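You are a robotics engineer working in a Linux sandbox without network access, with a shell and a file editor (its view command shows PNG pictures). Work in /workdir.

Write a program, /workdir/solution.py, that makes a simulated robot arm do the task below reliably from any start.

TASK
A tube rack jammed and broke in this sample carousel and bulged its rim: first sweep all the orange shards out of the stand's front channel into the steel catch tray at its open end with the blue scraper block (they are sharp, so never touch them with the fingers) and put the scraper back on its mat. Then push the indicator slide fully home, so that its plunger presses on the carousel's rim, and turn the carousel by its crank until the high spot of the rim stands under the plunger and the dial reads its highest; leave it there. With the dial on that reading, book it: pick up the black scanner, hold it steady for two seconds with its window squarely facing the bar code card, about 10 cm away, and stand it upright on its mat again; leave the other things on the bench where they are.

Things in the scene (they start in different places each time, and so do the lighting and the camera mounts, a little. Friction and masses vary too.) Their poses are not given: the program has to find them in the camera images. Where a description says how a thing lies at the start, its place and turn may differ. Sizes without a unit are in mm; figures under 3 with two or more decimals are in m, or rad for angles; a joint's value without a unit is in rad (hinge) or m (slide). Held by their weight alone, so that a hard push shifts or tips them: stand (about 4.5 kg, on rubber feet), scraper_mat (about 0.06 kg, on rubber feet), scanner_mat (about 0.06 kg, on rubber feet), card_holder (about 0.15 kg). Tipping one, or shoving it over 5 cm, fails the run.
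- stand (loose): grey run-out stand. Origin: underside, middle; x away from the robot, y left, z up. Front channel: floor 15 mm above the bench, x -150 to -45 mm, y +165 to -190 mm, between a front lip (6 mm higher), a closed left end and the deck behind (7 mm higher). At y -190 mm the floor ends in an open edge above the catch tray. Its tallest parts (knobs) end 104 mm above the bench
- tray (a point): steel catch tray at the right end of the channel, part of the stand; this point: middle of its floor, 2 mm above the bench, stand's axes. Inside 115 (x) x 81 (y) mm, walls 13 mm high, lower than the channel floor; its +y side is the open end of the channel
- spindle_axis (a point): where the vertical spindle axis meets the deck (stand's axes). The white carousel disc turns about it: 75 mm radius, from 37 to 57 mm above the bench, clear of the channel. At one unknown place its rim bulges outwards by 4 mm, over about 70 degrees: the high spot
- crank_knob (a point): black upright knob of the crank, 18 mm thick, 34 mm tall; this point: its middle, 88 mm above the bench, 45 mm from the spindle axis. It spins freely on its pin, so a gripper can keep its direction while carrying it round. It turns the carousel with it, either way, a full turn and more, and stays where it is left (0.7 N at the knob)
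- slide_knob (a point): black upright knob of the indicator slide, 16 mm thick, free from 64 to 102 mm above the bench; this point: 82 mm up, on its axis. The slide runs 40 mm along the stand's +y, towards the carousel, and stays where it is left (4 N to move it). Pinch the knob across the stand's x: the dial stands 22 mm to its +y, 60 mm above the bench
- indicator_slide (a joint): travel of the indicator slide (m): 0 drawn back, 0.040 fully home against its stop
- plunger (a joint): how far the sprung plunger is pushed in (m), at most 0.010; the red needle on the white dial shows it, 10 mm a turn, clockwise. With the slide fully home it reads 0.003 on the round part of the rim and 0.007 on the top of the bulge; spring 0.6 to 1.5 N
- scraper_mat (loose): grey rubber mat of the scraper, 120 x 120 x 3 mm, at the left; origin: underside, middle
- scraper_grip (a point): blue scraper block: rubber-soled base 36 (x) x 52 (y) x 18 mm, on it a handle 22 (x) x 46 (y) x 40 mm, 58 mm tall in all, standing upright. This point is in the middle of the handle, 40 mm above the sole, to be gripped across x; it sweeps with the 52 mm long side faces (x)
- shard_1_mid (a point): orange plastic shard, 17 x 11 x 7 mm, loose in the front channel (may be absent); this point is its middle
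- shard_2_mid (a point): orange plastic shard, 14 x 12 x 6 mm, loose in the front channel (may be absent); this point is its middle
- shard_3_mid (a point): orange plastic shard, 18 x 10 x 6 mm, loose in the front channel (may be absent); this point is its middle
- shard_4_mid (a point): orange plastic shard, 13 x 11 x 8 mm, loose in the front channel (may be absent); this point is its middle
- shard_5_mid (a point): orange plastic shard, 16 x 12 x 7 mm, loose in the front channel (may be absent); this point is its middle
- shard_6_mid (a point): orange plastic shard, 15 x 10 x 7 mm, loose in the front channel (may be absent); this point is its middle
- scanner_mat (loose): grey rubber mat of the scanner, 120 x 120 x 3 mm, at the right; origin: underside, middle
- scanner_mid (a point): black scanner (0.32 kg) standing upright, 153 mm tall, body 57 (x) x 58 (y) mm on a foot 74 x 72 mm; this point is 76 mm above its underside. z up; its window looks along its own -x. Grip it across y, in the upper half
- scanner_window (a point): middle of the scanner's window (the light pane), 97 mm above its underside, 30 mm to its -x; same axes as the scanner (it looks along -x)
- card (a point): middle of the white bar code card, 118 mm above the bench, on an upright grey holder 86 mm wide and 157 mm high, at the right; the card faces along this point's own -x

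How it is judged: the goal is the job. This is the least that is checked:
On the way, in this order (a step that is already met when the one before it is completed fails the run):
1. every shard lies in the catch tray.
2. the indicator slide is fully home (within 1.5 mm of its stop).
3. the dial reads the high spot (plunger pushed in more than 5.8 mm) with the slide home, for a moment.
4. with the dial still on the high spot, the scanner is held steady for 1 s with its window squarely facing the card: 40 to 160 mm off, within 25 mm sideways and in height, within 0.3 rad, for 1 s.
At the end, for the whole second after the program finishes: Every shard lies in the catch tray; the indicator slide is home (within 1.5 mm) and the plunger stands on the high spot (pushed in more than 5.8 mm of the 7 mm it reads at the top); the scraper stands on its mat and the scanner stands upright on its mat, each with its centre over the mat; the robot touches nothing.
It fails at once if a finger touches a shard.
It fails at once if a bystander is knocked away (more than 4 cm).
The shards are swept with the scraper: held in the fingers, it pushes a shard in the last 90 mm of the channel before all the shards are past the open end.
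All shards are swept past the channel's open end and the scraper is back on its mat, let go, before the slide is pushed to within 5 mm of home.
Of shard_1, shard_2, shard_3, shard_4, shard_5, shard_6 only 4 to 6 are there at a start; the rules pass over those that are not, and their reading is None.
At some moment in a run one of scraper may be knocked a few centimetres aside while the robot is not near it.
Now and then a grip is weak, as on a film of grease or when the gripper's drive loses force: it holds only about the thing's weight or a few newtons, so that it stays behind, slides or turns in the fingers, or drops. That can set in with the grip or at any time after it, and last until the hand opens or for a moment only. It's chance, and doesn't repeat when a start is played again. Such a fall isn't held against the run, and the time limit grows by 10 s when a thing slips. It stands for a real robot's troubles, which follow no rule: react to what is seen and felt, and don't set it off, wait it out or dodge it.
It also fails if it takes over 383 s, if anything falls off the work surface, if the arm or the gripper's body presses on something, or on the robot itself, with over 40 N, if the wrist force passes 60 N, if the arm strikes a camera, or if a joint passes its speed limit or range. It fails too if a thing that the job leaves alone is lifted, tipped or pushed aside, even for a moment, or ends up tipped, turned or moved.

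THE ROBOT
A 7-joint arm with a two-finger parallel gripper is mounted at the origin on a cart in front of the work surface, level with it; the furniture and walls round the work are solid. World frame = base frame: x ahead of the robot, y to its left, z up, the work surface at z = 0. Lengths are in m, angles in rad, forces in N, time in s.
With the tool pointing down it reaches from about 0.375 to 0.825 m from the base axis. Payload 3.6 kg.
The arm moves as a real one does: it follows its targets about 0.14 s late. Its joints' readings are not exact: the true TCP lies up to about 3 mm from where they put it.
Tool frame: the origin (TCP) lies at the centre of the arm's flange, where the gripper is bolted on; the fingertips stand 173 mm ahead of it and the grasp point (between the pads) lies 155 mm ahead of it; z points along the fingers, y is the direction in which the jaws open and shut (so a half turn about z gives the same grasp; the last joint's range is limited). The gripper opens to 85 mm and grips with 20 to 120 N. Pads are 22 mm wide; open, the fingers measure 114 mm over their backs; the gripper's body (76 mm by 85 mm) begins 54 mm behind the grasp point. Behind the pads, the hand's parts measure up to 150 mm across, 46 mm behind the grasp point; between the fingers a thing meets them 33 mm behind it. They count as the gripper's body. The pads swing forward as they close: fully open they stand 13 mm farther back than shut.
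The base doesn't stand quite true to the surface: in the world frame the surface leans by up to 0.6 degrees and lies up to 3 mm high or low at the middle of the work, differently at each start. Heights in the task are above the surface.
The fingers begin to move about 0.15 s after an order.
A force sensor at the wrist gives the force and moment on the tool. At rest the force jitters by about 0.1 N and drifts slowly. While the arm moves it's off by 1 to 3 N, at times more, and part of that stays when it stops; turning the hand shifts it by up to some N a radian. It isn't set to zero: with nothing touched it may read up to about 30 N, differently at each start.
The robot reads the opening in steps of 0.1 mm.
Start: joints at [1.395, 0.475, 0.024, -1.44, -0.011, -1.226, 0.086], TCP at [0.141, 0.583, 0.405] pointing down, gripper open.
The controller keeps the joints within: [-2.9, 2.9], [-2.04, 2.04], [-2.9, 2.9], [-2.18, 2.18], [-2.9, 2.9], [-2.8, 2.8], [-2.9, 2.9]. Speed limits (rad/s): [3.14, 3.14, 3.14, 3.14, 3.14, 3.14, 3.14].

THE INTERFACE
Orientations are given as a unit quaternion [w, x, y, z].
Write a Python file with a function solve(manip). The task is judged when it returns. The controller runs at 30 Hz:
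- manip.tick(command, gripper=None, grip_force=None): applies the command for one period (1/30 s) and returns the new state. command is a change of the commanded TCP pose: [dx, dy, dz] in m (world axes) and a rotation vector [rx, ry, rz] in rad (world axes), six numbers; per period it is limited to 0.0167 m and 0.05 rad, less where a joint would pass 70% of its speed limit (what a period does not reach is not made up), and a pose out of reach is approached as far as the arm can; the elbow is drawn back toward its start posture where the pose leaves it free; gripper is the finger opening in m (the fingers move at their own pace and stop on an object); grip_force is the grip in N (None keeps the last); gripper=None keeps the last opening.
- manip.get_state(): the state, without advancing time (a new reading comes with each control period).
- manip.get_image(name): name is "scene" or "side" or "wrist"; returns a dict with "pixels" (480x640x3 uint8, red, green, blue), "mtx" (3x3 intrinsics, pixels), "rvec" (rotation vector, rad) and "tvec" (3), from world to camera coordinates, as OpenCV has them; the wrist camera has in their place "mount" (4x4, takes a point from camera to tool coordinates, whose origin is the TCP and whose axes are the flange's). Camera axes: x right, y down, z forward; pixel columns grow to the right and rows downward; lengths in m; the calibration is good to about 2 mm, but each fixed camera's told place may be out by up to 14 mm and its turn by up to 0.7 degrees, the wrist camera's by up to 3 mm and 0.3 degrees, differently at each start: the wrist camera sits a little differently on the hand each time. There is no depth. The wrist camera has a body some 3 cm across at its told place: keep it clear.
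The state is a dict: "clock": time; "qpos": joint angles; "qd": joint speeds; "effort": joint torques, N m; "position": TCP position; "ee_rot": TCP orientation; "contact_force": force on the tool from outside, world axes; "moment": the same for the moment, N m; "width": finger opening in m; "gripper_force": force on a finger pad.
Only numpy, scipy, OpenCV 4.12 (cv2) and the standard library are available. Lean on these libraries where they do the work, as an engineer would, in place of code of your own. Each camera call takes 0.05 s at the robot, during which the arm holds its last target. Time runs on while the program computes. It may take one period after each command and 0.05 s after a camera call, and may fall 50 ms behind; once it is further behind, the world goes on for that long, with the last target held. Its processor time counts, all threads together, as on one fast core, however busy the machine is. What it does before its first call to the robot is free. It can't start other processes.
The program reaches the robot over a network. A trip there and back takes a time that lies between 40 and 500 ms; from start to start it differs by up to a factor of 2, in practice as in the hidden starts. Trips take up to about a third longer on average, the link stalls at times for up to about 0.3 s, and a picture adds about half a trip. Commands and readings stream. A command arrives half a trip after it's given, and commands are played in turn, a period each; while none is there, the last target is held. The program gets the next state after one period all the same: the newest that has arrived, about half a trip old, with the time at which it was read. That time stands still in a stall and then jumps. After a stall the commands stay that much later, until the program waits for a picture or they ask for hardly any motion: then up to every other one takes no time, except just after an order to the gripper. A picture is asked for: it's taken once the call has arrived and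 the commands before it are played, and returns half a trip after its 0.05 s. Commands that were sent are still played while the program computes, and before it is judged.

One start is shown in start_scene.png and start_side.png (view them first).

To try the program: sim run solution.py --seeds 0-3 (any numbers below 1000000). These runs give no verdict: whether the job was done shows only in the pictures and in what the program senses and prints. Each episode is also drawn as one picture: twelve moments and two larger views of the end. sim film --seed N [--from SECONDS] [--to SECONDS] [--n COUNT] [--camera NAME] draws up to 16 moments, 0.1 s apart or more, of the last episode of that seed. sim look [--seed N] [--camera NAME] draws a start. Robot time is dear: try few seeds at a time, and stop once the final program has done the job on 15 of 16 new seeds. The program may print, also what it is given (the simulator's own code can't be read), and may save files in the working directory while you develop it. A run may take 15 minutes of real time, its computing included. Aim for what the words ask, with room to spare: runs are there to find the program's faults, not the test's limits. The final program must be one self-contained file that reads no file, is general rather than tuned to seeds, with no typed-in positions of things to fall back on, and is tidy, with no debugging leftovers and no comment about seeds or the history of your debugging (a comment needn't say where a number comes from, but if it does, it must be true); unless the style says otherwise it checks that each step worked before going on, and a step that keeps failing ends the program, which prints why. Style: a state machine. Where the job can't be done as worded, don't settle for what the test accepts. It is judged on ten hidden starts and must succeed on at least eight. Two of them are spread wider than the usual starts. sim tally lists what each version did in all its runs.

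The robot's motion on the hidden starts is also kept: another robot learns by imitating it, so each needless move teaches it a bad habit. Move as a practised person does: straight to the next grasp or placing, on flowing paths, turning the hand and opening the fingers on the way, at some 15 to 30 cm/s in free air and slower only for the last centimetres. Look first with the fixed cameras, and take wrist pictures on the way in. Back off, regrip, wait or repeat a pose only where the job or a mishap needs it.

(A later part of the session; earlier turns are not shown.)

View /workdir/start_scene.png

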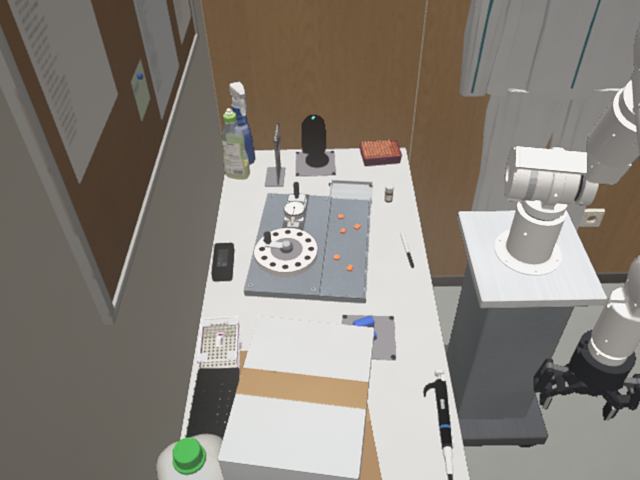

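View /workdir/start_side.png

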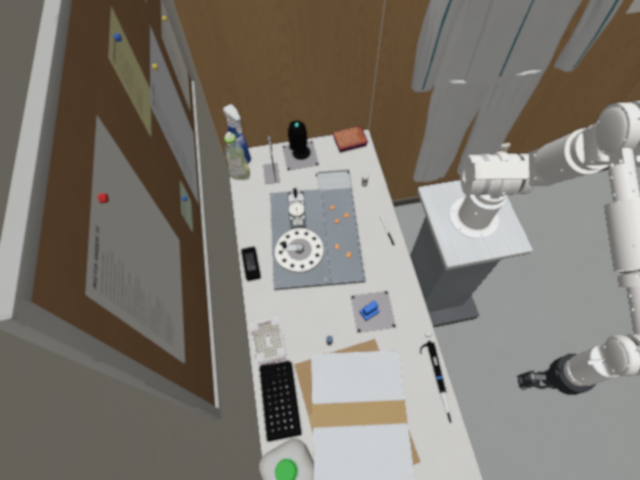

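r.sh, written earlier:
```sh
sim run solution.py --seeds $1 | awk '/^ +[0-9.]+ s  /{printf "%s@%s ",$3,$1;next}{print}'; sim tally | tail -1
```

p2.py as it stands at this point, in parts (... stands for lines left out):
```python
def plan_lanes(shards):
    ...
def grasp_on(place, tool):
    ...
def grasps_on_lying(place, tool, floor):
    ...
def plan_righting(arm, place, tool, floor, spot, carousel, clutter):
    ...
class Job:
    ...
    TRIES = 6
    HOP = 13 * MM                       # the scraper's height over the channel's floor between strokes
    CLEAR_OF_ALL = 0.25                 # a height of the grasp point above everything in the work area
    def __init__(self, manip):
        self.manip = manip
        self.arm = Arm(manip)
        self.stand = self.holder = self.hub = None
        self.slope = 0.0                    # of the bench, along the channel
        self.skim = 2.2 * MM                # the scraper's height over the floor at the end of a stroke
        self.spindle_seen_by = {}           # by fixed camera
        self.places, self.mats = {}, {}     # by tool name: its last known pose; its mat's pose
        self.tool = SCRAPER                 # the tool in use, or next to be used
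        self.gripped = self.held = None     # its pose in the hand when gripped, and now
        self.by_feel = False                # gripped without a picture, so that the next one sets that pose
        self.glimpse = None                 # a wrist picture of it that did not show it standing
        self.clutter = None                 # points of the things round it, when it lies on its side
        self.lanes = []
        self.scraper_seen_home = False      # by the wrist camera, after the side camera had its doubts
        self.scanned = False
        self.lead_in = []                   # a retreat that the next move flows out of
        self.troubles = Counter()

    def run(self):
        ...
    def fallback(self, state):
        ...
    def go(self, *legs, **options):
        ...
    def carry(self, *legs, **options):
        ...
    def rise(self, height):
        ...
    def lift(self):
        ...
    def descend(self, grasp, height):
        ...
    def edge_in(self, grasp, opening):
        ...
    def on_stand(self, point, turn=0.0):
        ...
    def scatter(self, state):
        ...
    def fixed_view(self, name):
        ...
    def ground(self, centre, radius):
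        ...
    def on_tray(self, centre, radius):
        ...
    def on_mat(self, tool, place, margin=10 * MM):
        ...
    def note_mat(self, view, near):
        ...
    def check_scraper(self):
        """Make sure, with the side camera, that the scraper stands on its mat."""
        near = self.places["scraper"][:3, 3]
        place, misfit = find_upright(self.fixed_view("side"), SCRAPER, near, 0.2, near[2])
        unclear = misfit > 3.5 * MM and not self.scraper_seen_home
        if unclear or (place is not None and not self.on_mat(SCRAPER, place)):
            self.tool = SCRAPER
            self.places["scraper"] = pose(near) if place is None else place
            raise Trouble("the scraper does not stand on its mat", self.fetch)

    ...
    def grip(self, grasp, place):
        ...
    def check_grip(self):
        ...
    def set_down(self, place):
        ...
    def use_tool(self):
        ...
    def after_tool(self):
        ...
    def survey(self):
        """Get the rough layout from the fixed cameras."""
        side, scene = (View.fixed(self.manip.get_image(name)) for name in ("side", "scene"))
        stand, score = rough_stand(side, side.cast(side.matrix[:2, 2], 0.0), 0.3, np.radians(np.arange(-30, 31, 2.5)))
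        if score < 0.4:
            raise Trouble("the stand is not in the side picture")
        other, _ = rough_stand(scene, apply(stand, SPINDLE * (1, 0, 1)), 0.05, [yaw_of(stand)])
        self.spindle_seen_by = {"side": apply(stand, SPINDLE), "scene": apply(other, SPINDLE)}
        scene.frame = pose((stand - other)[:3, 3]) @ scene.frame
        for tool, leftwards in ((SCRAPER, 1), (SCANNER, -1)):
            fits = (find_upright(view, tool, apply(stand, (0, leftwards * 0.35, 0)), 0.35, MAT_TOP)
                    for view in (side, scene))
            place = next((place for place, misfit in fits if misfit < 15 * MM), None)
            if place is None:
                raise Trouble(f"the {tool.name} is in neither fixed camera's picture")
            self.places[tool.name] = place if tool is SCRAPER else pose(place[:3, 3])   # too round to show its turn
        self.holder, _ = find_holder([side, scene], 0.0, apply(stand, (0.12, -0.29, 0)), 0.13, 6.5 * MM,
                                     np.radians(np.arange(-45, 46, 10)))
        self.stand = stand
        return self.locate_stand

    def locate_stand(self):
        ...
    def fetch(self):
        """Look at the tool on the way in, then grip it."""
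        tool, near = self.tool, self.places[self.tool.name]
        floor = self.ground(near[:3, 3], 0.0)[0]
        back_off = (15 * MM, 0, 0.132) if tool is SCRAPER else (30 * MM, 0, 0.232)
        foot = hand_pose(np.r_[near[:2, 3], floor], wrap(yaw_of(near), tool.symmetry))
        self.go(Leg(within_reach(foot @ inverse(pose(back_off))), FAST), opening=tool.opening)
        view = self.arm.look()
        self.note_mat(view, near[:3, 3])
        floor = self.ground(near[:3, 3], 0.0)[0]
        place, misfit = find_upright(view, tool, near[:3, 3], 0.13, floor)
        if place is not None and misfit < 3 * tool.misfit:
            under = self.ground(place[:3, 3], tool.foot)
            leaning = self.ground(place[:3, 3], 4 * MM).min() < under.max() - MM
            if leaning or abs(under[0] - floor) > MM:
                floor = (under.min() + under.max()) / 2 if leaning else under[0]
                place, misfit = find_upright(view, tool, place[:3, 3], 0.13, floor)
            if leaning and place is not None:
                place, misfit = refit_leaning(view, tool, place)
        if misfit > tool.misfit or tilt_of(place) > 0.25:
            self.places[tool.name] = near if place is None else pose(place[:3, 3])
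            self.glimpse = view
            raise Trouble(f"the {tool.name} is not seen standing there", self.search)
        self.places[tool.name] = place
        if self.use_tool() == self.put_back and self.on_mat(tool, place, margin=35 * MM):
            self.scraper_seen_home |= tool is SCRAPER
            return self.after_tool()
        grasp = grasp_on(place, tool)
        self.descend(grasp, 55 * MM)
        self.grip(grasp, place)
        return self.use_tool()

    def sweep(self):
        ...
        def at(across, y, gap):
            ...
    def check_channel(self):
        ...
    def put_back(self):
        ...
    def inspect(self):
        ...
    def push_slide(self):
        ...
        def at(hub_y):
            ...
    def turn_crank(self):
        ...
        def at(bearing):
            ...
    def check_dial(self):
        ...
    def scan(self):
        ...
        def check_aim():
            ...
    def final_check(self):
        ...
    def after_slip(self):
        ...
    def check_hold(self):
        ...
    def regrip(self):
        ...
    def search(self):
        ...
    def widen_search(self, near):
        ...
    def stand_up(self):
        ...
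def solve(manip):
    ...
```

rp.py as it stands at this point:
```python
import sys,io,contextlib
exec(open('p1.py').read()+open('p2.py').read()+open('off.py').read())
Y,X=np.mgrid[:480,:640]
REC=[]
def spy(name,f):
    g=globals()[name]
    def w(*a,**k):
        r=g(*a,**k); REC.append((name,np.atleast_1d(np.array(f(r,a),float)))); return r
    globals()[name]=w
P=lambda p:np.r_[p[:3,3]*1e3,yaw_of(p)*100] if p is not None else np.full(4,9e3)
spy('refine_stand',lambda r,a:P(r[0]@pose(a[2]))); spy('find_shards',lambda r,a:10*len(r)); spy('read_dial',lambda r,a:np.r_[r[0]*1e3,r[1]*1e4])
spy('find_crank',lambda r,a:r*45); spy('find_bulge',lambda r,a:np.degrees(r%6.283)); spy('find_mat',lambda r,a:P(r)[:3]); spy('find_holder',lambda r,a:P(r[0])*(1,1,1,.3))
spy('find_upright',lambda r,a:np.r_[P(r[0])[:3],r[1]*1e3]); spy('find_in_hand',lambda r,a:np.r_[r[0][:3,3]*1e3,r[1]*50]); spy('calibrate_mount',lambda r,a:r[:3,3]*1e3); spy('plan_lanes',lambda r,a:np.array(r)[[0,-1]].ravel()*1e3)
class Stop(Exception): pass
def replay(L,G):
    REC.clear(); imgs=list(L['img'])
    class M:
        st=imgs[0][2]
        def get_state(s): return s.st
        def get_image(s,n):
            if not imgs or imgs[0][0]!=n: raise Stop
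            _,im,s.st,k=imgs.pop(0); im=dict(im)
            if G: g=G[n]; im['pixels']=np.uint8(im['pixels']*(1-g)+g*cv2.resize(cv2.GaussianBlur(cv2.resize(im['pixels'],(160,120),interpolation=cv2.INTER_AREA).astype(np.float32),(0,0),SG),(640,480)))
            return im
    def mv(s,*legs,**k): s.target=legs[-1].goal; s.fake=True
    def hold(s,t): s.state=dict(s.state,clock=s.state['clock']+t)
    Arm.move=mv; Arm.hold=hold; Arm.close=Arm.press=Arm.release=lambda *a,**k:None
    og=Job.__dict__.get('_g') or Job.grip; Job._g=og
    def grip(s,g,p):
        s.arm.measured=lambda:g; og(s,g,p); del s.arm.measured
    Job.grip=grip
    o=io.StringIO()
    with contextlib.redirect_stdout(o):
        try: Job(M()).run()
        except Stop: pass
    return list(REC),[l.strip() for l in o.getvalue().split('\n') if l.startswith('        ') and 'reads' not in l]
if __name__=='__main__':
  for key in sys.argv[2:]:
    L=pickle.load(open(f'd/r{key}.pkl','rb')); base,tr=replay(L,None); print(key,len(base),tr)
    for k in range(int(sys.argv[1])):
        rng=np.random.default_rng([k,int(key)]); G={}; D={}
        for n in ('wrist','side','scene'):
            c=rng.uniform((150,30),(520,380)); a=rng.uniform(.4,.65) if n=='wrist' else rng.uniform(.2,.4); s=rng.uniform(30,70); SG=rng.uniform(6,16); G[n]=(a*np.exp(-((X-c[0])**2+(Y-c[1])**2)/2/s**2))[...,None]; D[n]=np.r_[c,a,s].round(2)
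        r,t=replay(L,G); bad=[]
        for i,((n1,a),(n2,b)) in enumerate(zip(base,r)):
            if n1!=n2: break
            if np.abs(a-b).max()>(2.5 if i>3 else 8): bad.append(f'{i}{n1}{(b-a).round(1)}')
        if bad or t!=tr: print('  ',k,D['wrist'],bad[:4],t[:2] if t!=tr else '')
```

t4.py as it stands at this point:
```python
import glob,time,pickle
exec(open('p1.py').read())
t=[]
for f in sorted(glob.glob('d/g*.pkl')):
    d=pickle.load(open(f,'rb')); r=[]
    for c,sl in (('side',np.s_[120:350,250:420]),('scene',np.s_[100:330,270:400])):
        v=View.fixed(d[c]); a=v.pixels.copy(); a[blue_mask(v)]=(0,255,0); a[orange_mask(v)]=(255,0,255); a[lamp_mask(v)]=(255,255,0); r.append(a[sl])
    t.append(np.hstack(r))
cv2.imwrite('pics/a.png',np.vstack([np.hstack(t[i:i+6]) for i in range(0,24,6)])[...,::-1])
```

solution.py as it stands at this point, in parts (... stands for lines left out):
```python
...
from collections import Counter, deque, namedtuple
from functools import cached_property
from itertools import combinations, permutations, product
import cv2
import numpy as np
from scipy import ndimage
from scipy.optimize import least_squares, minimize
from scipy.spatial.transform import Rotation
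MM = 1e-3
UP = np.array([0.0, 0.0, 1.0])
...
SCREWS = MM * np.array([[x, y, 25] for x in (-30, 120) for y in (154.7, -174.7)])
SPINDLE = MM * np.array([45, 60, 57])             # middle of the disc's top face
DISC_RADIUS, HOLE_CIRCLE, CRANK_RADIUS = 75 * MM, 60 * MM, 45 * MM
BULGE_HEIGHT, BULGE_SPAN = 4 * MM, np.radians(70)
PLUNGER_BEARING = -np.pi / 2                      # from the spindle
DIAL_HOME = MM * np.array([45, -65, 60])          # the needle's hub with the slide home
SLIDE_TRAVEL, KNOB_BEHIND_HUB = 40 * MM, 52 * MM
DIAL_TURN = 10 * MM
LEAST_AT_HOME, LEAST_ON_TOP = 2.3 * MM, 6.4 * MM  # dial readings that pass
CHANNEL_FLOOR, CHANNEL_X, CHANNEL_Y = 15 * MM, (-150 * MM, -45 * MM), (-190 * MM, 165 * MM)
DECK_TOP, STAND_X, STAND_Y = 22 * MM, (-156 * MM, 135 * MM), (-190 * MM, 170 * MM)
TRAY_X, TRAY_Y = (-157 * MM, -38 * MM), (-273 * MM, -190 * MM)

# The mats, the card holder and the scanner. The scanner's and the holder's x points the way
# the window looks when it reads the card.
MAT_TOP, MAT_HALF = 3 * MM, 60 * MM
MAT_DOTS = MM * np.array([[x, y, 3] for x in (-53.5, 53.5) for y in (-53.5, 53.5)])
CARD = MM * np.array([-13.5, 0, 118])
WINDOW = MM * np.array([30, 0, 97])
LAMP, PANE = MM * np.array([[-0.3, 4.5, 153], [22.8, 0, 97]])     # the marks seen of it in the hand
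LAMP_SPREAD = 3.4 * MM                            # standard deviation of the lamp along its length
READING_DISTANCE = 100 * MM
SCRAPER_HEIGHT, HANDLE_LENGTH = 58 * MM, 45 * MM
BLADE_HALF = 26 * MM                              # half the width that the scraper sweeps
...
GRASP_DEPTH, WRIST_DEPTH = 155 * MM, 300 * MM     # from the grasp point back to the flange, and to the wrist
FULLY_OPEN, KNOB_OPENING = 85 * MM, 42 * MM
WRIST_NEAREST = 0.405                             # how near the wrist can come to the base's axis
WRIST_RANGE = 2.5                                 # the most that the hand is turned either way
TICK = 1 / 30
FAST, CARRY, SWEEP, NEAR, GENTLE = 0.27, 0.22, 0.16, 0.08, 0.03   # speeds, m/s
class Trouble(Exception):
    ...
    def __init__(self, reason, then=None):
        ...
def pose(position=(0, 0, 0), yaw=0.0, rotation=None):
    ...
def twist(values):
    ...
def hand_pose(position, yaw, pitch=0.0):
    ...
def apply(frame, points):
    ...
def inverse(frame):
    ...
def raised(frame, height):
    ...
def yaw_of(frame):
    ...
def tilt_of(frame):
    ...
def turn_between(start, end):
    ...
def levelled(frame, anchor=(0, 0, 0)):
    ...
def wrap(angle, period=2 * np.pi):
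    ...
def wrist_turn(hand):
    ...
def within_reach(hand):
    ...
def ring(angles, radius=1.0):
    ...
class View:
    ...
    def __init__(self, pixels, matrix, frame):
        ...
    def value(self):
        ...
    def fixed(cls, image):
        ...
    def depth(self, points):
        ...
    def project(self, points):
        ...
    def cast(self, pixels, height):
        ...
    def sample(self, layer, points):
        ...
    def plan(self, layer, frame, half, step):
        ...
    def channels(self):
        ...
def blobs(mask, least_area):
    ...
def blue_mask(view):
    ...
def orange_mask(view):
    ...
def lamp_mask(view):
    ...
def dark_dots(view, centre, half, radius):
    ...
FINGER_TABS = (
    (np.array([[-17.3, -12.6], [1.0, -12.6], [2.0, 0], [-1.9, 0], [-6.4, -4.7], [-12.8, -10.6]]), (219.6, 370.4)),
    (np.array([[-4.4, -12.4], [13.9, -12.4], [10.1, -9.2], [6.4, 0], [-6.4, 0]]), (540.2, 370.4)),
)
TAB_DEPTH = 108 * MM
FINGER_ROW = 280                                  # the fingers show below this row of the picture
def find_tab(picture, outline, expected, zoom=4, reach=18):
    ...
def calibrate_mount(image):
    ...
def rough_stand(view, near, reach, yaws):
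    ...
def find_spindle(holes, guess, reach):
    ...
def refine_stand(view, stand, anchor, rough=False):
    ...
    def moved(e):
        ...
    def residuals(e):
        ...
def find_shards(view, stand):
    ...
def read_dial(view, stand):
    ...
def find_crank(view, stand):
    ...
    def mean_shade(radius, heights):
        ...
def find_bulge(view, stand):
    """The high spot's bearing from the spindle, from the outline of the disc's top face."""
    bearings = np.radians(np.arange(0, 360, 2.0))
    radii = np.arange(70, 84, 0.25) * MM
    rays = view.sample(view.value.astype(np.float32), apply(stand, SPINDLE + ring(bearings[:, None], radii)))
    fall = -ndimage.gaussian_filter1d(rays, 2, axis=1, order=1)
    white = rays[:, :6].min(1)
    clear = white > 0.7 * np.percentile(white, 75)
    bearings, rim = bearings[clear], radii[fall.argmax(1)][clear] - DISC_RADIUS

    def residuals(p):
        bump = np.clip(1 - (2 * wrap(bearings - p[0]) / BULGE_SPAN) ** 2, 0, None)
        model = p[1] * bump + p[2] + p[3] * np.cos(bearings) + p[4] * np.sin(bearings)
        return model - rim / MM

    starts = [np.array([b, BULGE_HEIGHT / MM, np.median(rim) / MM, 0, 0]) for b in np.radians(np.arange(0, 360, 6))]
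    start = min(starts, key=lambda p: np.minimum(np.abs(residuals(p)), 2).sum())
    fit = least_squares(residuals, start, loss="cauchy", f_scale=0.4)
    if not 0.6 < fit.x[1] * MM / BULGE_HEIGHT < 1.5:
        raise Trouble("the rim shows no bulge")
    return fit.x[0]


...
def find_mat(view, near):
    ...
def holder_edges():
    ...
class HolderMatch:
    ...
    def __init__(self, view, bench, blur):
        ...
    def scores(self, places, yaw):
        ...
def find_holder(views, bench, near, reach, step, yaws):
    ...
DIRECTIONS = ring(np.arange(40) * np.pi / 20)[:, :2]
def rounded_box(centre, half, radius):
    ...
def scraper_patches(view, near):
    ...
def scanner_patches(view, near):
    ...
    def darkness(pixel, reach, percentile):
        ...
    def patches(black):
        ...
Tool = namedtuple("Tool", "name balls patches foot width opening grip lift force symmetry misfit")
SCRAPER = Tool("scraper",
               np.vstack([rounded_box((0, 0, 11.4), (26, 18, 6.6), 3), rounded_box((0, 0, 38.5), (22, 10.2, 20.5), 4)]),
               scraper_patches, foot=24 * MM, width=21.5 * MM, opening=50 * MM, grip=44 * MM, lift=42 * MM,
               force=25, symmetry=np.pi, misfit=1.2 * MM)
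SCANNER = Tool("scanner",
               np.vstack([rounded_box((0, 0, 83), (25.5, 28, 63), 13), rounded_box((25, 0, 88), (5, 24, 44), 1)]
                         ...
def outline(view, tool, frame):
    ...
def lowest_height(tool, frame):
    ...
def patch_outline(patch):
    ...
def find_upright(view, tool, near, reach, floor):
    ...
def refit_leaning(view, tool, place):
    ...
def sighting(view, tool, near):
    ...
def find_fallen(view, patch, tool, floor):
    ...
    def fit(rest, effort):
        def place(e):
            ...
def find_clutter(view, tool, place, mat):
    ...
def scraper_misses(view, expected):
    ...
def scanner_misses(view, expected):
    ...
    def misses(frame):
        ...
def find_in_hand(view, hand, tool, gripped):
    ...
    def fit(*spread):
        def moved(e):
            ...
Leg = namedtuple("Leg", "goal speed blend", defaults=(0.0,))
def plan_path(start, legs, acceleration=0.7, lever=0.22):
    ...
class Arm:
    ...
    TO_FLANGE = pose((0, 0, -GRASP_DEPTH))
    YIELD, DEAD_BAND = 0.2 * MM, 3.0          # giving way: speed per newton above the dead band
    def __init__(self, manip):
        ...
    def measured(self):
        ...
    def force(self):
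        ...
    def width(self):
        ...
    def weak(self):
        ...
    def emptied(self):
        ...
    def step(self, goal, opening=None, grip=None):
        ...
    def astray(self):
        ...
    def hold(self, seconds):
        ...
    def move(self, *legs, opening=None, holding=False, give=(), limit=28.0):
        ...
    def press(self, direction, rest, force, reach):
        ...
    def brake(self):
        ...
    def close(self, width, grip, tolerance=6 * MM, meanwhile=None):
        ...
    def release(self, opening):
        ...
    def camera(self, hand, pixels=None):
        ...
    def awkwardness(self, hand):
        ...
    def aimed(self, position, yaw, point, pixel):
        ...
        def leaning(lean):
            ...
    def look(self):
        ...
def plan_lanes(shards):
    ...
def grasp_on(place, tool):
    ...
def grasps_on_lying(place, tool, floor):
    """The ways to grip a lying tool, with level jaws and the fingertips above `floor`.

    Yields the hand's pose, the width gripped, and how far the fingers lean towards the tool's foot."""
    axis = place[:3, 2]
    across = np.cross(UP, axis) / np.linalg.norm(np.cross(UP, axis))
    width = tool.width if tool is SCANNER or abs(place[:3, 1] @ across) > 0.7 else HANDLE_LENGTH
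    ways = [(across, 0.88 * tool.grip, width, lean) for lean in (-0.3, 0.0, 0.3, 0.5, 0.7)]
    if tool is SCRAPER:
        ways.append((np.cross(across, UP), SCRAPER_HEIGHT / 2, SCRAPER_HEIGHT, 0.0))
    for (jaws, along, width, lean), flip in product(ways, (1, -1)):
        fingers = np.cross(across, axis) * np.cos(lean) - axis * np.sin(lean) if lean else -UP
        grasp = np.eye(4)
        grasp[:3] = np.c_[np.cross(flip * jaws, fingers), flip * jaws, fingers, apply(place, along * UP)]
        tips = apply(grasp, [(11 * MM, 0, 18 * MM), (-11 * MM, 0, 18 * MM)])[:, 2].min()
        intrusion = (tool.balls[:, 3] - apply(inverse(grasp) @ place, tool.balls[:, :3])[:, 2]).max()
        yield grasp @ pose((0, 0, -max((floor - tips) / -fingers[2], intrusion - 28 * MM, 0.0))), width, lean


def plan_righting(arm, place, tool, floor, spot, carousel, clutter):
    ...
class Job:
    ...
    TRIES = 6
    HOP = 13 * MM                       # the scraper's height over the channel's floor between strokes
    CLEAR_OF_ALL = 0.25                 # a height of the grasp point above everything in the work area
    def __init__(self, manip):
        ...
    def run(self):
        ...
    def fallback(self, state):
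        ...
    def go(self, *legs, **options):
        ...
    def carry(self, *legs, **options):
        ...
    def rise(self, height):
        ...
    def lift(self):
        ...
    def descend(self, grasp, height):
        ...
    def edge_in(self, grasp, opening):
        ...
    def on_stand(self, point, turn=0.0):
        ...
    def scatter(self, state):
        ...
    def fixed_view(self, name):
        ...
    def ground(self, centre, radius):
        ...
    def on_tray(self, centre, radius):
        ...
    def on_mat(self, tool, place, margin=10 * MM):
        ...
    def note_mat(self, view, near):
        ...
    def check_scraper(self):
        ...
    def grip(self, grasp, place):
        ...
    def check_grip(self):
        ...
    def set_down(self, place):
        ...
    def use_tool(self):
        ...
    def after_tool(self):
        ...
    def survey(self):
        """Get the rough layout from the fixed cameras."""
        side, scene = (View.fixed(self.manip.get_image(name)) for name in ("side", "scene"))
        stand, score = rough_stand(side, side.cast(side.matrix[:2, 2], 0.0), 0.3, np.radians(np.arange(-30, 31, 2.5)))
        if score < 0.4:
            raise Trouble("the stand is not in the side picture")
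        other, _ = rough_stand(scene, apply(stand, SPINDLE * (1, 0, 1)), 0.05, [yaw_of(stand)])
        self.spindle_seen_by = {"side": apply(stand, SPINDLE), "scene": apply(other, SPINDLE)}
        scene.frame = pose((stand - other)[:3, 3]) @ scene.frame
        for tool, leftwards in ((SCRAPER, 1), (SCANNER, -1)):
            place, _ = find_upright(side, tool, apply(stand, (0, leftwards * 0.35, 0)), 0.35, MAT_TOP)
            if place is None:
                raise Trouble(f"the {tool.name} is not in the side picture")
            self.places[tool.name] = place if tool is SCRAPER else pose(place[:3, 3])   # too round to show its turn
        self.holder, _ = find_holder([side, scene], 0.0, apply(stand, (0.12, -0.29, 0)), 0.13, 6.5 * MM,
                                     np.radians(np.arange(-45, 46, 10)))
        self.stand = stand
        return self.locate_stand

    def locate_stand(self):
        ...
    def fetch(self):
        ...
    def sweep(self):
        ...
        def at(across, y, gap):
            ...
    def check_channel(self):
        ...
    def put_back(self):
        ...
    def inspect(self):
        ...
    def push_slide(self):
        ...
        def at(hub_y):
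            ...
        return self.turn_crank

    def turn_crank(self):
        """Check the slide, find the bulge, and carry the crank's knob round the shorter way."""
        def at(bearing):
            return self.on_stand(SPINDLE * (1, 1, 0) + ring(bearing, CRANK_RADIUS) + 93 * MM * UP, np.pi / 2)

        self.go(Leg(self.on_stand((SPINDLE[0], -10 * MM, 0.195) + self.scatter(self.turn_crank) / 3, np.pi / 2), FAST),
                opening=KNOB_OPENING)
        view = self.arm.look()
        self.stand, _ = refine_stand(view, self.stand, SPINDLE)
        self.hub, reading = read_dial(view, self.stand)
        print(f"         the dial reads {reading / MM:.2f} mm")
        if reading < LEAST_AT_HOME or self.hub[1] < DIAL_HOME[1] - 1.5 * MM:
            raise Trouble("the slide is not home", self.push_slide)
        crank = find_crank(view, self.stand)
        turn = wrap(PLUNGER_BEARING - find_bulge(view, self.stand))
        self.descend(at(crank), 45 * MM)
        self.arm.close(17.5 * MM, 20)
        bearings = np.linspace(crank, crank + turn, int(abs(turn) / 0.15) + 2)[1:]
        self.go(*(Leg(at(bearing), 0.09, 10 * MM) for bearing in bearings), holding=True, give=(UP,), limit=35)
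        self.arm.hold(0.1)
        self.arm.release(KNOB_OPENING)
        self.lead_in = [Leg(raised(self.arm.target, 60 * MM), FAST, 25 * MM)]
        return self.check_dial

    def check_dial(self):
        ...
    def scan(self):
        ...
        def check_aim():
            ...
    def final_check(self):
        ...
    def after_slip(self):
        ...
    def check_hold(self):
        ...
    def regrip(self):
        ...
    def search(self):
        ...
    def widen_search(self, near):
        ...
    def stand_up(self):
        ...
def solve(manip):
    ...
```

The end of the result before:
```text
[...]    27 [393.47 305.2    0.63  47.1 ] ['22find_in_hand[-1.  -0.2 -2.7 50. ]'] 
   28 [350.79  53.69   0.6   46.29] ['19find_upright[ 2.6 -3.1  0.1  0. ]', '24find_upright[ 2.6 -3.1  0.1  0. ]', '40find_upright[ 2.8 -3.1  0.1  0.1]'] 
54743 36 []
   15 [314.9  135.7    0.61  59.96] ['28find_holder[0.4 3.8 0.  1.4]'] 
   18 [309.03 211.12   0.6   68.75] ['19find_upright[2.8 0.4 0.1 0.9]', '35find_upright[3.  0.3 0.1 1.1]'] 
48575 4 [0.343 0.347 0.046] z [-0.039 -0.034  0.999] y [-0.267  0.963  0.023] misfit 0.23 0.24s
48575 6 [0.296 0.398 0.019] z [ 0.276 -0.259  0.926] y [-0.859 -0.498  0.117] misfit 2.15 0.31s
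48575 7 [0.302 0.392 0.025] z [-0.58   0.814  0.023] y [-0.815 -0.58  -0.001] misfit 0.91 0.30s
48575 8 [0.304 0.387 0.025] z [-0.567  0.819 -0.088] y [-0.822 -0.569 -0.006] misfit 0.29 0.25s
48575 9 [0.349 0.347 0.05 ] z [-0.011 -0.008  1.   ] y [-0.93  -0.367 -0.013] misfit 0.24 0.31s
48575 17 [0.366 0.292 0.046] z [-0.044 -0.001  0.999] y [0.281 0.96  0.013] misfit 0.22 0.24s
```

```bash
cd /workdir && python3 - <<'E'
def rep(s,a,b):
    assert s.count(a)==1,(a,s.count(a)); return s.replace(a,b)
s=open('p2.py').read()
s=rep(s,'''        unclear = misfit > 3.5 * MM and not self.scraper_seen_home
        if unclear or (place is not None and not self.on_mat(SCRAPER, place)):
''','''        if misfit > self.side_misfit or (place is not None and not self.on_mat(SCRAPER, place)):
''')
s=rep(s,'''            self.scraper_seen_home |= tool is SCRAPER
''','''            self.side_misfit = np.inf           # seen from close by, which outweighs a hazy outline
''')
s=rep(s,'''        self.scraper_seen_home = False      # by the wrist camera, after the side camera had its doubts
''','''        self.side_misfit = 3.5 * MM         # the most that the standing scraper shows in the side camera
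''')
s=rep(s,'''            place = next((place for place, misfit in fits if misfit < 15 * MM), None)
''','''            place, misfit = next((fit for fit in fits if fit[1] < 15 * MM), (None, None))
''')
s=rep(s,'''            self.places[tool.name] = place if tool is SCRAPER else pose(place[:3, 3])   # too round to show its turn
''','''            if tool is SCRAPER:
                self.places[tool.name], self.side_misfit = place, max(self.side_misfit, misfit + 1.5 * MM)
            else:
                self.places[tool.name] = pose(place[:3, 3])         # too round to show its turn
''')
open('p2.py','w').write(s)
E
python3 rp.py 0 51699 54522;  cat p1.py p2.py > solution.py; awk 'length>120{print FILENAME":"FNR": "$0}' solution.py; sh r.sh 400-404
```

```text
51699 22 []
54522 41 ['the scraper does not stand on its mat']
seed 400: ran (68.71 s, 0.32 s of it while the program computed)
  peaks (forces smoothed over 0.04 s; joint_speed as a share of its limit): {'wrist_N': 20.6, 'joint_speed': 0.35}
  printed:
survey@0.0 locate_stand@0.0 fetch@4.5 sweep@8.2 sweep@13.1 check_channel@19.3 put_back@19.9 inspect@24.6 push_slide@27.8 turn_crank@34.4              the dial reads 2.75 mm
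check_dial@40.0              the dial reads 6.69 mm
fetch@43.0 scan@47.2 put_back@52.1 final_check@55.0              the scraper does not stand on its mat
fetch@56.6 put_back@62.6 final_check@65.3     Done: shards in the tray, dial on the high spot, card scanned, tools on their mats.
seed 401: ran (56.08 s, 0.35 s of it while the program computed)
  peaks (forces smoothed over 0.04 s; joint_speed as a share of its limit): {'wrist_N': 21.44, 'joint_speed': 0.34}
  printed:
survey@0.0 locate_stand@0.0 fetch@4.2 sweep@7.6 sweep@12.5 check_channel@18.5 put_back@19.0 inspect@23.3 push_slide@26.3 turn_crank@32.4              the dial reads 2.72 mm
check_dial@38.1              the dial reads 6.64 mm
fetch@41.2 scan@45.4 put_back@49.9 final_check@52.7     Done: shards in the tray, dial on the high spot, card scanned, tools on their mats.
seed 402: ran (57.01 s, 0.28 s of it while the program computed)
  peaks (forces smoothed over 0.04 s; joint_speed as a share of its limit): {'wrist_N': 21.4, 'joint_speed': 0.34}
  printed:
survey@0.0 locate_stand@0.0 fetch@4.6 sweep@8.2 sweep@13.0 check_channel@19.2 put_back@19.8 inspect@24.2 push_slide@27.1 turn_crank@32.7              the dial reads 2.75 mm
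check_dial@38.7              the dial reads 6.69 mm
fetch@41.9 scan@46.0 put_back@50.7 final_check@53.4     Done: shards in the tray, dial on the high spot, card scanned, tools on their mats.
seed 403: ran (64.85 s, 0.33 s of it while the program computed)
  peaks (forces smoothed over 0.04 s; joint_speed as a share of its limit): {'wrist_N': 29.16, 'joint_speed': 0.35}
  printed:
survey@0.0 locate_stand@0.0 fetch@4.4 sweep@8.0 sweep@12.8 check_channel@18.9 put_back@19.6 inspect@23.9 push_slide@26.9 turn_crank@32.4              the dial reads 2.72 mm
check_dial@37.4              the dial reads 6.64 mm
fetch@40.5 scan@44.7 put_back@49.1 final_check@51.5              the scraper does not stand on its mat
fetch@53.1 put_back@59.0 final_check@61.6     Done: shards in the tray, dial on the high spot, card scanned, tools on their mats.
seed 404: ran (54.44 s, 0.17 s of it while the program computed)
  peaks (forces smoothed over 0.04 s; joint_speed as a share of its limit): {'wrist_N': 19.88, 'joint_speed': 0.35}
  printed:
survey@0.0 locate_stand@0.0 fetch@3.8 sweep@7.2 sweep@11.9 check_channel@17.9 put_back@18.4 inspect@22.5 push_slide@25.5 turn_crank@31.2              the dial reads 2.75 mm
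check_dial@36.9              the dial reads 6.42 mm
fetch@40.0 scan@44.0 put_back@48.4 final_check@51.2     Done: shards in the tray, dial on the high spot, card scanned, tools on their mats.
seed 400 drawn, picture: /workdir/pics/film_82_400.png
seed 401 drawn, picture: /workdir/pics/film_82_401.png
seed 402 drawn, picture: /workdir/pics/film_82_402.png
seed 403 drawn, picture: /workdir/pics/film_82_403.png
seed 404 drawn, picture: /workdir/pics/film_82_404.png
5 run
version 20, solution.py as it stands: 5 runs, on seeds 400-404; peak wrist force 29 N, highest fall 5 mm, largest shift of a thing to be left alone 0 mm
```

```bash
cd /workdir && cat > dbg2.py <<'E'


_cd = Job.check_dial
def check_dial(self):
    _cd(self)
Job.check_dial = check_dial
E
cat p1.py p2.py dbg2.py rec.py > dev.py; sim run dev.py --seeds 404 | tail -8; cat > t19.py <<'E'
import sys
exec(open('rp.py').read().split("if __name__")[0])
fb=find_bulge; rd=read_dial; S=[]
def read_dial(v,s): r=rd(v,s); S.append((v,s,r[1])); return r
for key in sys.argv[1:]:
    S.clear(); replay(pickle.load(open(f'd/r{key}.pkl','rb')),None); o=[]
    for v,s,r in S:
        try: b=np.degrees(fb(v,s)); c=np.degrees(find_crank(v,s)); o.append('[r %.2f bulge %.1f crank %.1f d %.1f]'%(r*1e3,wrap(b,360),c,wrap(b-c,360)))
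        except Trouble as e: o.append('none')
    print(key,*o)
v,s,_=S[-2]; bearings = np.radians(np.arange(0, 360, .5)); radii = np.arange(66, 88, 0.1) * MM
im=np.dstack([v.sample(c, apply(s, SPINDLE + ring(bearings[None], radii[:,None]))) for c in cv2.split(v.pixels)])
cv2.imwrite('pics/a.png',np.vstack([cv2.resize(v.pixels,(720,540)),im])[...,::-1])
E
```

```text
     40.0 s  turn_crank
             the dial reads 6.42 mm
     45.1 s  check_dial
             the dial reads 6.42 mm
    Done: shards in the tray, dial on the high spot, card scanned, tools on their mats.
    key 50946
seed 404 drawn, picture: /workdir/pics/film_83_404.png
1 run
```

```bash
cd /workdir && python3 t19.py 51699 51822 54522 54743 54471 50946
```

View /workdir/pics/a.png

```text
51699 [r -0.03 bulge 25.9 crank 335.0 d 50.9]
51822 [r -0.03 bulge 157.6 crank 31.0 d 126.6]
54522 [r 0.00 bulge 37.7 crank 324.5 d 73.2] [r 2.75 bulge 34.9 crank 324.0 d 70.9] [r 6.69 bulge -88.5 crank 199.5 d 72.0]
54743 [r -0.03 bulge 63.0 crank 345.0 d 78.0] [r 2.72 bulge 62.5 crank 345.0 d 77.5] [r 6.69 bulge -87.9 crank 193.5 d 78.6]
54471 [r 0.00 bulge 66.8 crank 6.0 d 60.8] [r 2.72 bulge 66.7 crank 6.0 d 60.7] [r 6.69 bulge -90.1 crank 61.5 d -151.6]
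50946 [r -0.03 bulge 63.5 crank 353.5 d 70.0]
Traceback (most recent call last):
  File "/workdir/t19.py", line 11, in <module>
    v,s,_=S[-2]; bearings = np.radians(np.arange(0, 360, .5)); radii = np.arange(66, 88, 0.1) * MM
          ~^^^^
IndexError: list index out of range
```

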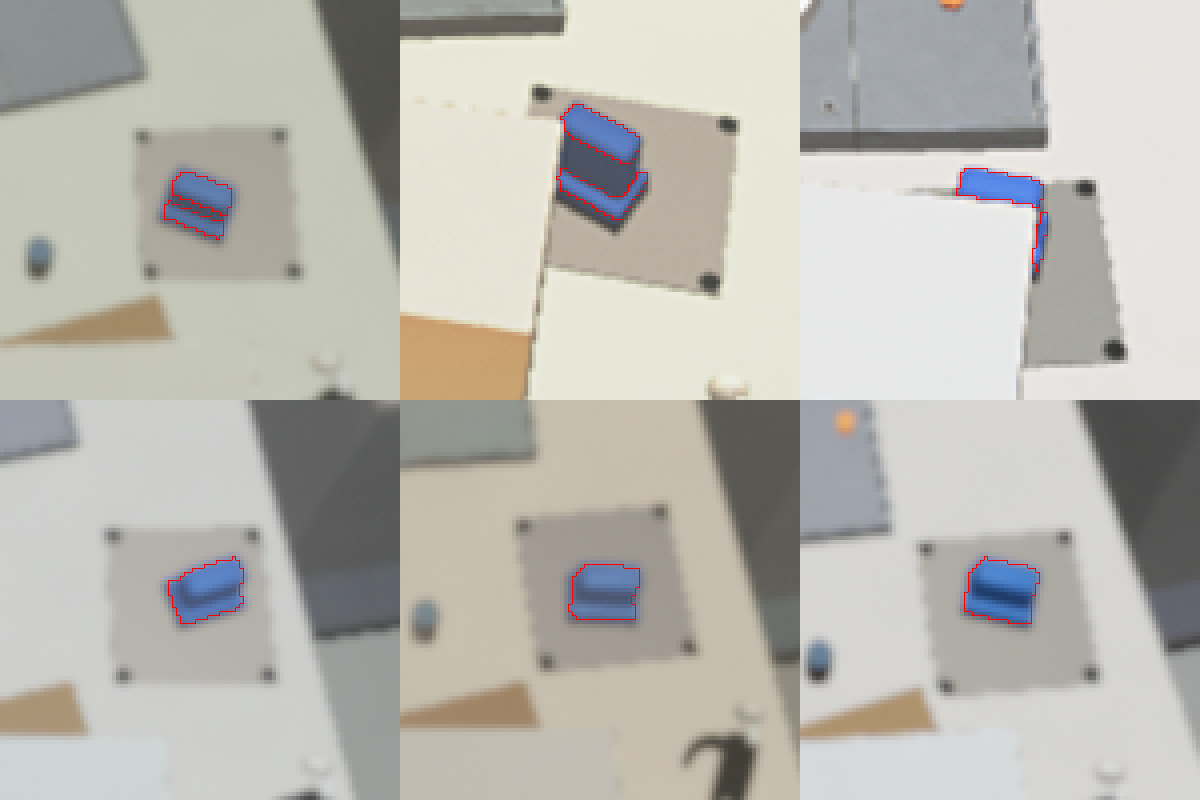

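```bash
cd /workdir && sed -i 's/Arm.close=Arm.press=Arm.release=lambda \*a,\*\*k:None/Arm.press=Arm.release=lambda *a,**k:None; Arm.close=lambda *a,meanwhile=None,**k: meanwhile() if meanwhile and imgs[0][0]=="side" else None/' rp.py; sed -i 's/v,s,_=S\[-2\]/v,s,_=S[1]/' t19.py; python3 t19.py 51699 51822 50946
```

View /workdir/pics/a.png

```text
51699 [r -0.03 bulge 25.9 crank 335.0 d 50.9] [r 2.75 bulge 24.5 crank 335.5 d 49.0] [r 6.69 bulge -89.1 crank 222.5 d 48.4]
51822 [r -0.03 bulge 157.6 crank 31.0 d 126.6] [r 2.75 bulge 158.1 crank 30.5 d 127.6] [r 6.69 bulge -86.8 crank 144.5 d 128.7]
50946 [r -0.03 bulge 63.5 crank 353.5 d 70.0] [r 2.75 bulge 65.6 crank 352.5 d 73.1] [r 6.39 bulge -100.6 crank 189.0 d 70.4] [r 6.42 bulge -99.7 crank 190.0 d 70.3] [r 6.42 bulge -99.9 crank 190.0 d 70.1]
```

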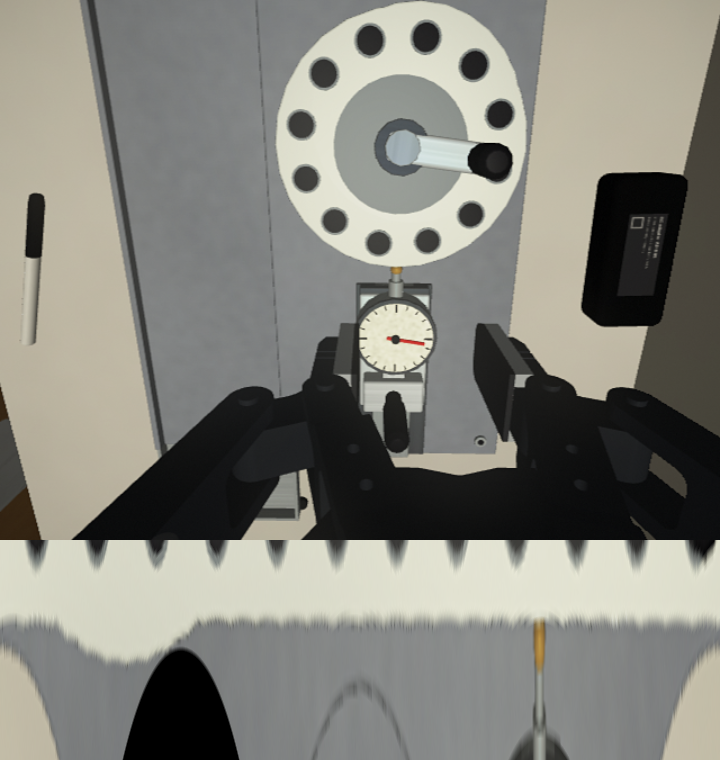

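```bash
cd /workdir && cat > t20.py <<'E'
exec(open('t19.py').read().split("v,s,_=")[0])
s=S[1][1]; L=pickle.load(open(f'd/r{sys.argv[-1]}.pkl','rb')); f0=None
for c,g,st in L['tick'][::3]:
    if 32.5<st['clock']<44.5:
        h=pose(st['position'],rotation=Rotation.from_quat(st['ee_rot'],scalar_first=True))@pose((0,0,.155)); p=apply(inverse(s),h[:3,3])-SPINDLE*(1,1,0)
        if p[2]>.13: continue
        f0=st['contact_force'] if f0 is None else f0
        print('%.2f'%st['clock'],p*1e3,'b %.1f r %.1f'%(np.degrees(np.arctan2(p[1],p[0]))%360,np.hypot(*p[:2])*1e3),(st['contact_force']-f0)@s[:3,:3],round(st['width']*1e3,1),round(st['gripper_force'],1))
E
python3 t20.py 50946; sim film --seed 404 --from 41.5 --to 44.5 --n 12 --camera wrist
```

```text
50946 [r -0.03 bulge 63.5 crank 353.5 d 70.0] [r 2.75 bulge 65.6 crank 352.5 d 73.1] [r 6.39 bulge -100.6 crank 189.0 d 70.4] [r 6.42 bulge -99.7 crank 190.0 d 70.3] [r 6.42 bulge -99.9 crank 190.0 d 70.1]
34.17 [ 45.65  -4.07 119.08] b 354.9 r 45.8 [0. 0. 0.] 42.0 0.0
34.27 [ 45.92  -3.93 107.48] b 355.1 r 46.1 [-0.6   0.16 -0.73] 42.0 0.0
34.38 [45.42 -5.11 99.09] b 353.6 r 45.7 [-1.08  0.61 -0.1 ] 42.0 0.0
34.48 [45.16 -6.29 94.88] b 352.1 r 45.6 [-2.09 -0.02 -0.28] 42.0 0.0
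34.58 [45.18 -7.4  93.65] b 350.7 r 45.8 [-1.29  0.4  -0.13] 42.0 0.0
34.62 [45.2  -7.91 93.47] b 350.1 r 45.9 [-1.35  0.24 -0.01] 40.6 0.0
34.77 [45.12 -9.   93.18] b 348.7 r 46.0 [-1.53  0.2   0.01] 18.8 0.0
34.88 [44.89 -9.05 93.25] b 348.6 r 45.8 [-1.24 -0.72  1.11] 17.1 22.4
34.98 [44.99 -8.28 93.26] b 349.6 r 45.7 [-1.15 -1.    1.1 ] 17.1 22.4
35.08 [45.05 -7.21 93.26] b 350.9 r 45.6 [ 0.31 -0.91  1.16] 17.1 22.4
35.17 [45.06 -6.69 93.21] b 351.6 r 45.6 [ 1.67 -1.3   3.25] 17.1 22.6
35.27 [45.06 -6.5  93.2 ] b 351.8 r 45.5 [ 2.08 -1.17  3.62] 17.1 22.6
35.38 [45.04 -6.52 93.21] b 351.8 r 45.5 [ 3.01 -0.54  3.43] 17.1 22.6
35.48 [45.   -6.77 92.96] b 351.4 r 45.5 [ 3.69  1.3  12.67] 17.1 23.5
35.58 [44.46 -9.66 92.91] b 347.7 r 45.5 [ 8.8   0.72 15.94] 17.1 23.8
35.67 [ 42.42 -17.2   93.  ] b 337.9 r 45.8 [13.12 -2.04 11.88] 17.1 23.5
35.77 [ 34.49 -32.26  92.71] b 316.9 r 47.2 [-1.81 -1.   19.49] 17.1 24.1
35.88 [ 28.18 -38.04  92.75] b 306.5 r 47.3 [ 3.73 -1.91 16.35] 17.1 23.9
35.98 [ 20.15 -43.17  92.7 ] b 295.0 r 47.6 [ 2.24 -2.78 17.73] 17.1 23.9
36.08 [ 11.48 -46.42  92.64] b 283.9 r 47.8 [ 1.03 -3.02 16.44] 17.1 23.8
36.17 [  2.44 -47.86  92.58] b 272.9 r 47.9 [ 0.38 -0.91 15.91] 17.1 23.8
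36.27 [ -6.62 -47.39  92.55] b 262.1 r 47.8 [-0.2  -1.23 13.7 ] 17.1 23.7
36.38 [-15.4  -45.09  92.52] b 251.1 r 47.6 [-0.7  -1.23 12.29] 17.1 23.6
36.48 [-23.53 -41.06  92.5 ] b 240.2 r 47.3 [-0.74 -1.93 11.89] 17.1 23.5
36.58 [-30.6  -35.57  92.49] b 229.3 r 46.9 [-1.01 -1.83 10.23] 17.1 23.4
36.67 [-36.5  -28.68  92.46] b 218.2 r 46.4 [-2.11 -1.73  9.62] 17.1 23.4
36.77 [-40.94 -20.62  92.4 ] b 206.7 r 45.8 [-1.22 -2.07 11.1 ] 17.1 23.6
36.88 [-43.14 -14.19  92.4 ] b 198.2 r 45.4 [-1.77 -1.18  9.93] 17.1 23.5
36.98 [-43.83 -11.02  92.39] b 194.1 r 45.2 [-1.97 -1.29 10.34] 17.1 23.5
37.08 [-44.   -10.28  92.37] b 193.1 r 45.2 [-0.93 -0.63 10.44] 17.1 23.5
37.17 [-44.94 -10.4   91.57] b 193.0 r 46.1 [-1.43  0.94 -1.58] 23.1 0.0
37.27 [-45.45 -10.89  91.62] b 193.5 r 46.7 [-1.5  -0.04 -0.41] 37.9 0.0
37.38 [-44.89 -11.4   92.14] b 194.3 r 46.3 [-0.61 -0.03 -0.24] 43.3 0.0
37.48 [-45.06 -12.1   94.38] b 195.0 r 46.7 [-1.15  0.51 -1.  ] 57.6 0.0
37.58 [-46.21 -13.1  101.29] b 195.8 r 48.0 [-1.13 -0.   -0.39] 71.8 0.0
37.67 [-44.63 -13.93 114.68] b 197.3 r 46.8 [-0.81  0.02 -0.64] 84.4 0.0
43.67 [-43.74  -5.13 121.92] b 186.7 r 44.0 [-1.5   0.18 -0.52] 42.0 0.0
43.77 [-44.73  -4.53 109.31] b 185.8 r 45.0 [-1.22  0.52  0.1 ] 42.0 0.0
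43.87 [-45.02  -5.75  99.83] b 187.3 r 45.4 [-1.74  0.08 -0.11] 42.0 0.0
43.97 [-45.08  -7.05  94.37] b 188.9 r 45.6 [-1.4   0.6  -1.06] 42.0 0.0
44.07 [-44.87  -8.39  92.47] b 190.6 r 45.6 [-0.98  0.25 -0.35] 42.0 0.0
44.17 [-44.81  -9.68  91.94] b 192.2 r 45.8 [-1.17  0.25 -0.46] 38.5 0.0
44.27 [-44.99 -10.86  91.64] b 193.6 r 46.3 [-1.12  0.09  0.09] 23.8 0.0
44.37 [-44.29 -11.15  91.67] b 194.1 r 45.7 [ 2.9  -0.74  1.53] 17.1 23.4
44.47 [-44.42 -10.5   91.67] b 193.3 r 45.6 [ 4.71 -0.23  1.55] 17.1 23.4
picture: /workdir/pics/part_13_404.png
```

```bash
cd /workdir && python3 - <<'E'
def rep(s,a,b):
    assert s.count(a)==1,(a,s.count(a)); return s.replace(a,b)
s=open('p1.py').read()
s=rep(s,"2.3 * MM, 6.4 * MM","2.6 * MM, 6.5 * MM")
s=rep(s,"    clear = white > 0.7 * np.percentile(white, 75)\n","    clear = (white > 0.7 * np.percentile(white, 75)) & (rays.min(1) > 0)\n")
open('p1.py','w').write(s)
s=open('p2.py').read()
a=s.index("        self.go(Leg(self.on_stand((SPINDLE[0], -10 * MM"); b=s.index("        self.arm.hold(0.1)\n        self.arm.release(KNOB")
s=s[:a]+'''        spot = (SPINDLE[0], -5 * MM, 0.2) + self.scatter(self.turn_crank) / 3
        self.go(Leg(self.on_stand(spot, np.pi / 2), FAST), opening=KNOB_OPENING)
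        view = self.arm.look()
        self.stand, _ = refine_stand(view, self.stand, SPINDLE)
        self.hub, reading = read_dial(view, self.stand)
        print(f"         the dial reads {reading / MM:.2f} mm")
        crank = find_crank(view, self.stand)
        turn = wrap(PLUNGER_BEARING - find_bulge(view, self.stand))
        if reading < (LEAST_ON_TOP if abs(turn) < 0.07 else LEAST_AT_HOME) or self.hub[1] < DIAL_HOME[1] - 1.5 * MM:
            raise Trouble("the slide is not home", self.push_slide)
        self.descend(at(crank), 45 * MM)
        self.arm.close(17.5 * MM, 20)
        along_pads = self.stand[:3, 1]
        off_centre = pose((self.arm.measured() - at(crank))[:3, 3] @ along_pads * along_pads)
        nearly = turn - np.clip(turn, -0.18, 0.18)
        arc = [Leg(off_centre @ at(crank + angle), 0.09, 10 * MM)
               for angle in np.linspace(0, nearly, int(np.ceil(abs(nearly) / 0.15)) + 1)[1:]]
        self.go(*arc, Leg(off_centre @ at(crank + turn), 0.018), holding=True, give=(UP,), limit=35)
'''+s[b:]
open('p2.py','w').write(s)
E
python3 t19.py 51699 51822 54522 54743 50946; cat p1.py p2.py > solution.py; awk 'length>120{print FILENAME":"FNR": "$0}' solution.py; sed -n '/def turn_crank/,/def check_dial/p' solution.py; python3 rp.py 25 51699 50946 | grep -v find_in_hand
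```

```text
51699 [r -0.03 bulge 25.5 crank 335.0 d 50.5] [r 2.75 bulge 24.5 crank 335.5 d 49.0] [r 6.69 bulge -89.1 crank 222.5 d 48.4]
51822 [r -0.03 bulge 157.6 crank 31.0 d 126.6] [r 2.75 bulge 158.1 crank 30.5 d 127.6] [r 6.69 bulge -86.8 crank 144.5 d 128.7]
54522 [r 0.00 bulge 36.1 crank 324.5 d 71.6] [r 2.75 bulge 34.9 crank 324.0 d 70.9] [r 6.69 bulge -88.5 crank 199.5 d 72.0]
54743 [r -0.03 bulge 63.0 crank 345.0 d 78.0] [r 2.72 bulge 62.0 crank 345.0 d 77.0] [r 6.69 bulge -87.9 crank 193.5 d 78.6]
50946 [r -0.03 bulge 63.6 crank 353.5 d 70.1] [r 2.75 bulge 62.6 crank 352.5 d 70.1] [r 6.39 bulge -100.6 crank 189.0 d 70.4] [r 6.42 bulge -99.7 crank 190.0 d 70.3] [r 6.42 bulge -99.9 crank 190.0 d 70.1]
    def turn_crank(self):
        """Check the slide, find the bulge, and carry the crank's knob round the shorter way."""
        def at(bearing):
            return self.on_stand(SPINDLE * (1, 1, 0) + ring(bearing, CRANK_RADIUS) + 93 * MM * UP, np.pi / 2)

        spot = (SPINDLE[0], -5 * MM, 0.2) + self.scatter(self.turn_crank) / 3
        self.go(Leg(self.on_stand(spot, np.pi / 2), FAST), opening=KNOB_OPENING)
        view = self.arm.look()
        self.stand, _ = refine_stand(view, self.stand, SPINDLE)
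        self.hub, reading = read_dial(view, self.stand)
        print(f"         the dial reads {reading / MM:.2f} mm")
        crank = find_crank(view, self.stand)
        turn = wrap(PLUNGER_BEARING - find_bulge(view, self.stand))
        if reading < (LEAST_ON_TOP if abs(turn) < 0.07 else LEAST_AT_HOME) or self.hub[1] < DIAL_HOME[1] - 1.5 * MM:
            raise Trouble("the slide is not home", self.push_slide)
        self.descend(at(crank), 45 * MM)
        self.arm.close(17.5 * MM, 20)
        along_pads = self.stand[:3, 1]
        off_centre = pose((self.arm.measured() - at(crank))[:3, 3] @ along_pads * along_pads)
        nearly = turn - np.clip(turn, -0.18, 0.18)
        arc = [Leg(off_centre @ at(crank + angle), 0.09, 10 * MM)
               for angle in np.linspace(0, nearly, int(np.ceil(abs(nearly) / 0.15)) + 1)[1:]]
        self.go(*arc, Leg(off_centre @ at(crank + turn), 0.018), holding=True, give=(UP,), limit=35)
        self.arm.hold(0.1)
        self.arm.release(KNOB_OPENING)
        self.lead_in = [Leg(raised(self.arm.target, 60 * MM), FAST, 25 * MM)]
        return self.check_dial

    def check_dial(self):
51699 37 []
   13 [406.17 322.66   0.51  32.47] ['29find_holder[-1.6 -3.9  0.  -1.5]'] 
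   23 [485.93 288.67   0.5   47.9 ] ['29find_holder[-1.6 -3.9  0.  -1.5]'] 
50946 35 ['the dial is not on the high spot', 'the dial is not on the high spot']
   1 [230.13 343.88   0.6   55.18] ['15find_shards[-10.]'] 
   4 [320.74  33.94   0.52  65.8 ] ['15find_shards[-10.]'] 
   12 [237.06 285.63   0.42  36.31] ['15find_shards[-10.]'] 
   16 [349.26 368.72   0.51  49.81] ['15find_shards[-10.]'] 
   17 [321.33  62.91   0.55  62.22] ['15find_shards[-10.]'] 
   22 [364.22  33.57   0.42  45.81] ['15find_shards[-10.]'] 
   23 [165.65 361.9    0.41  49.55] ['15find_shards[-10.]']
```

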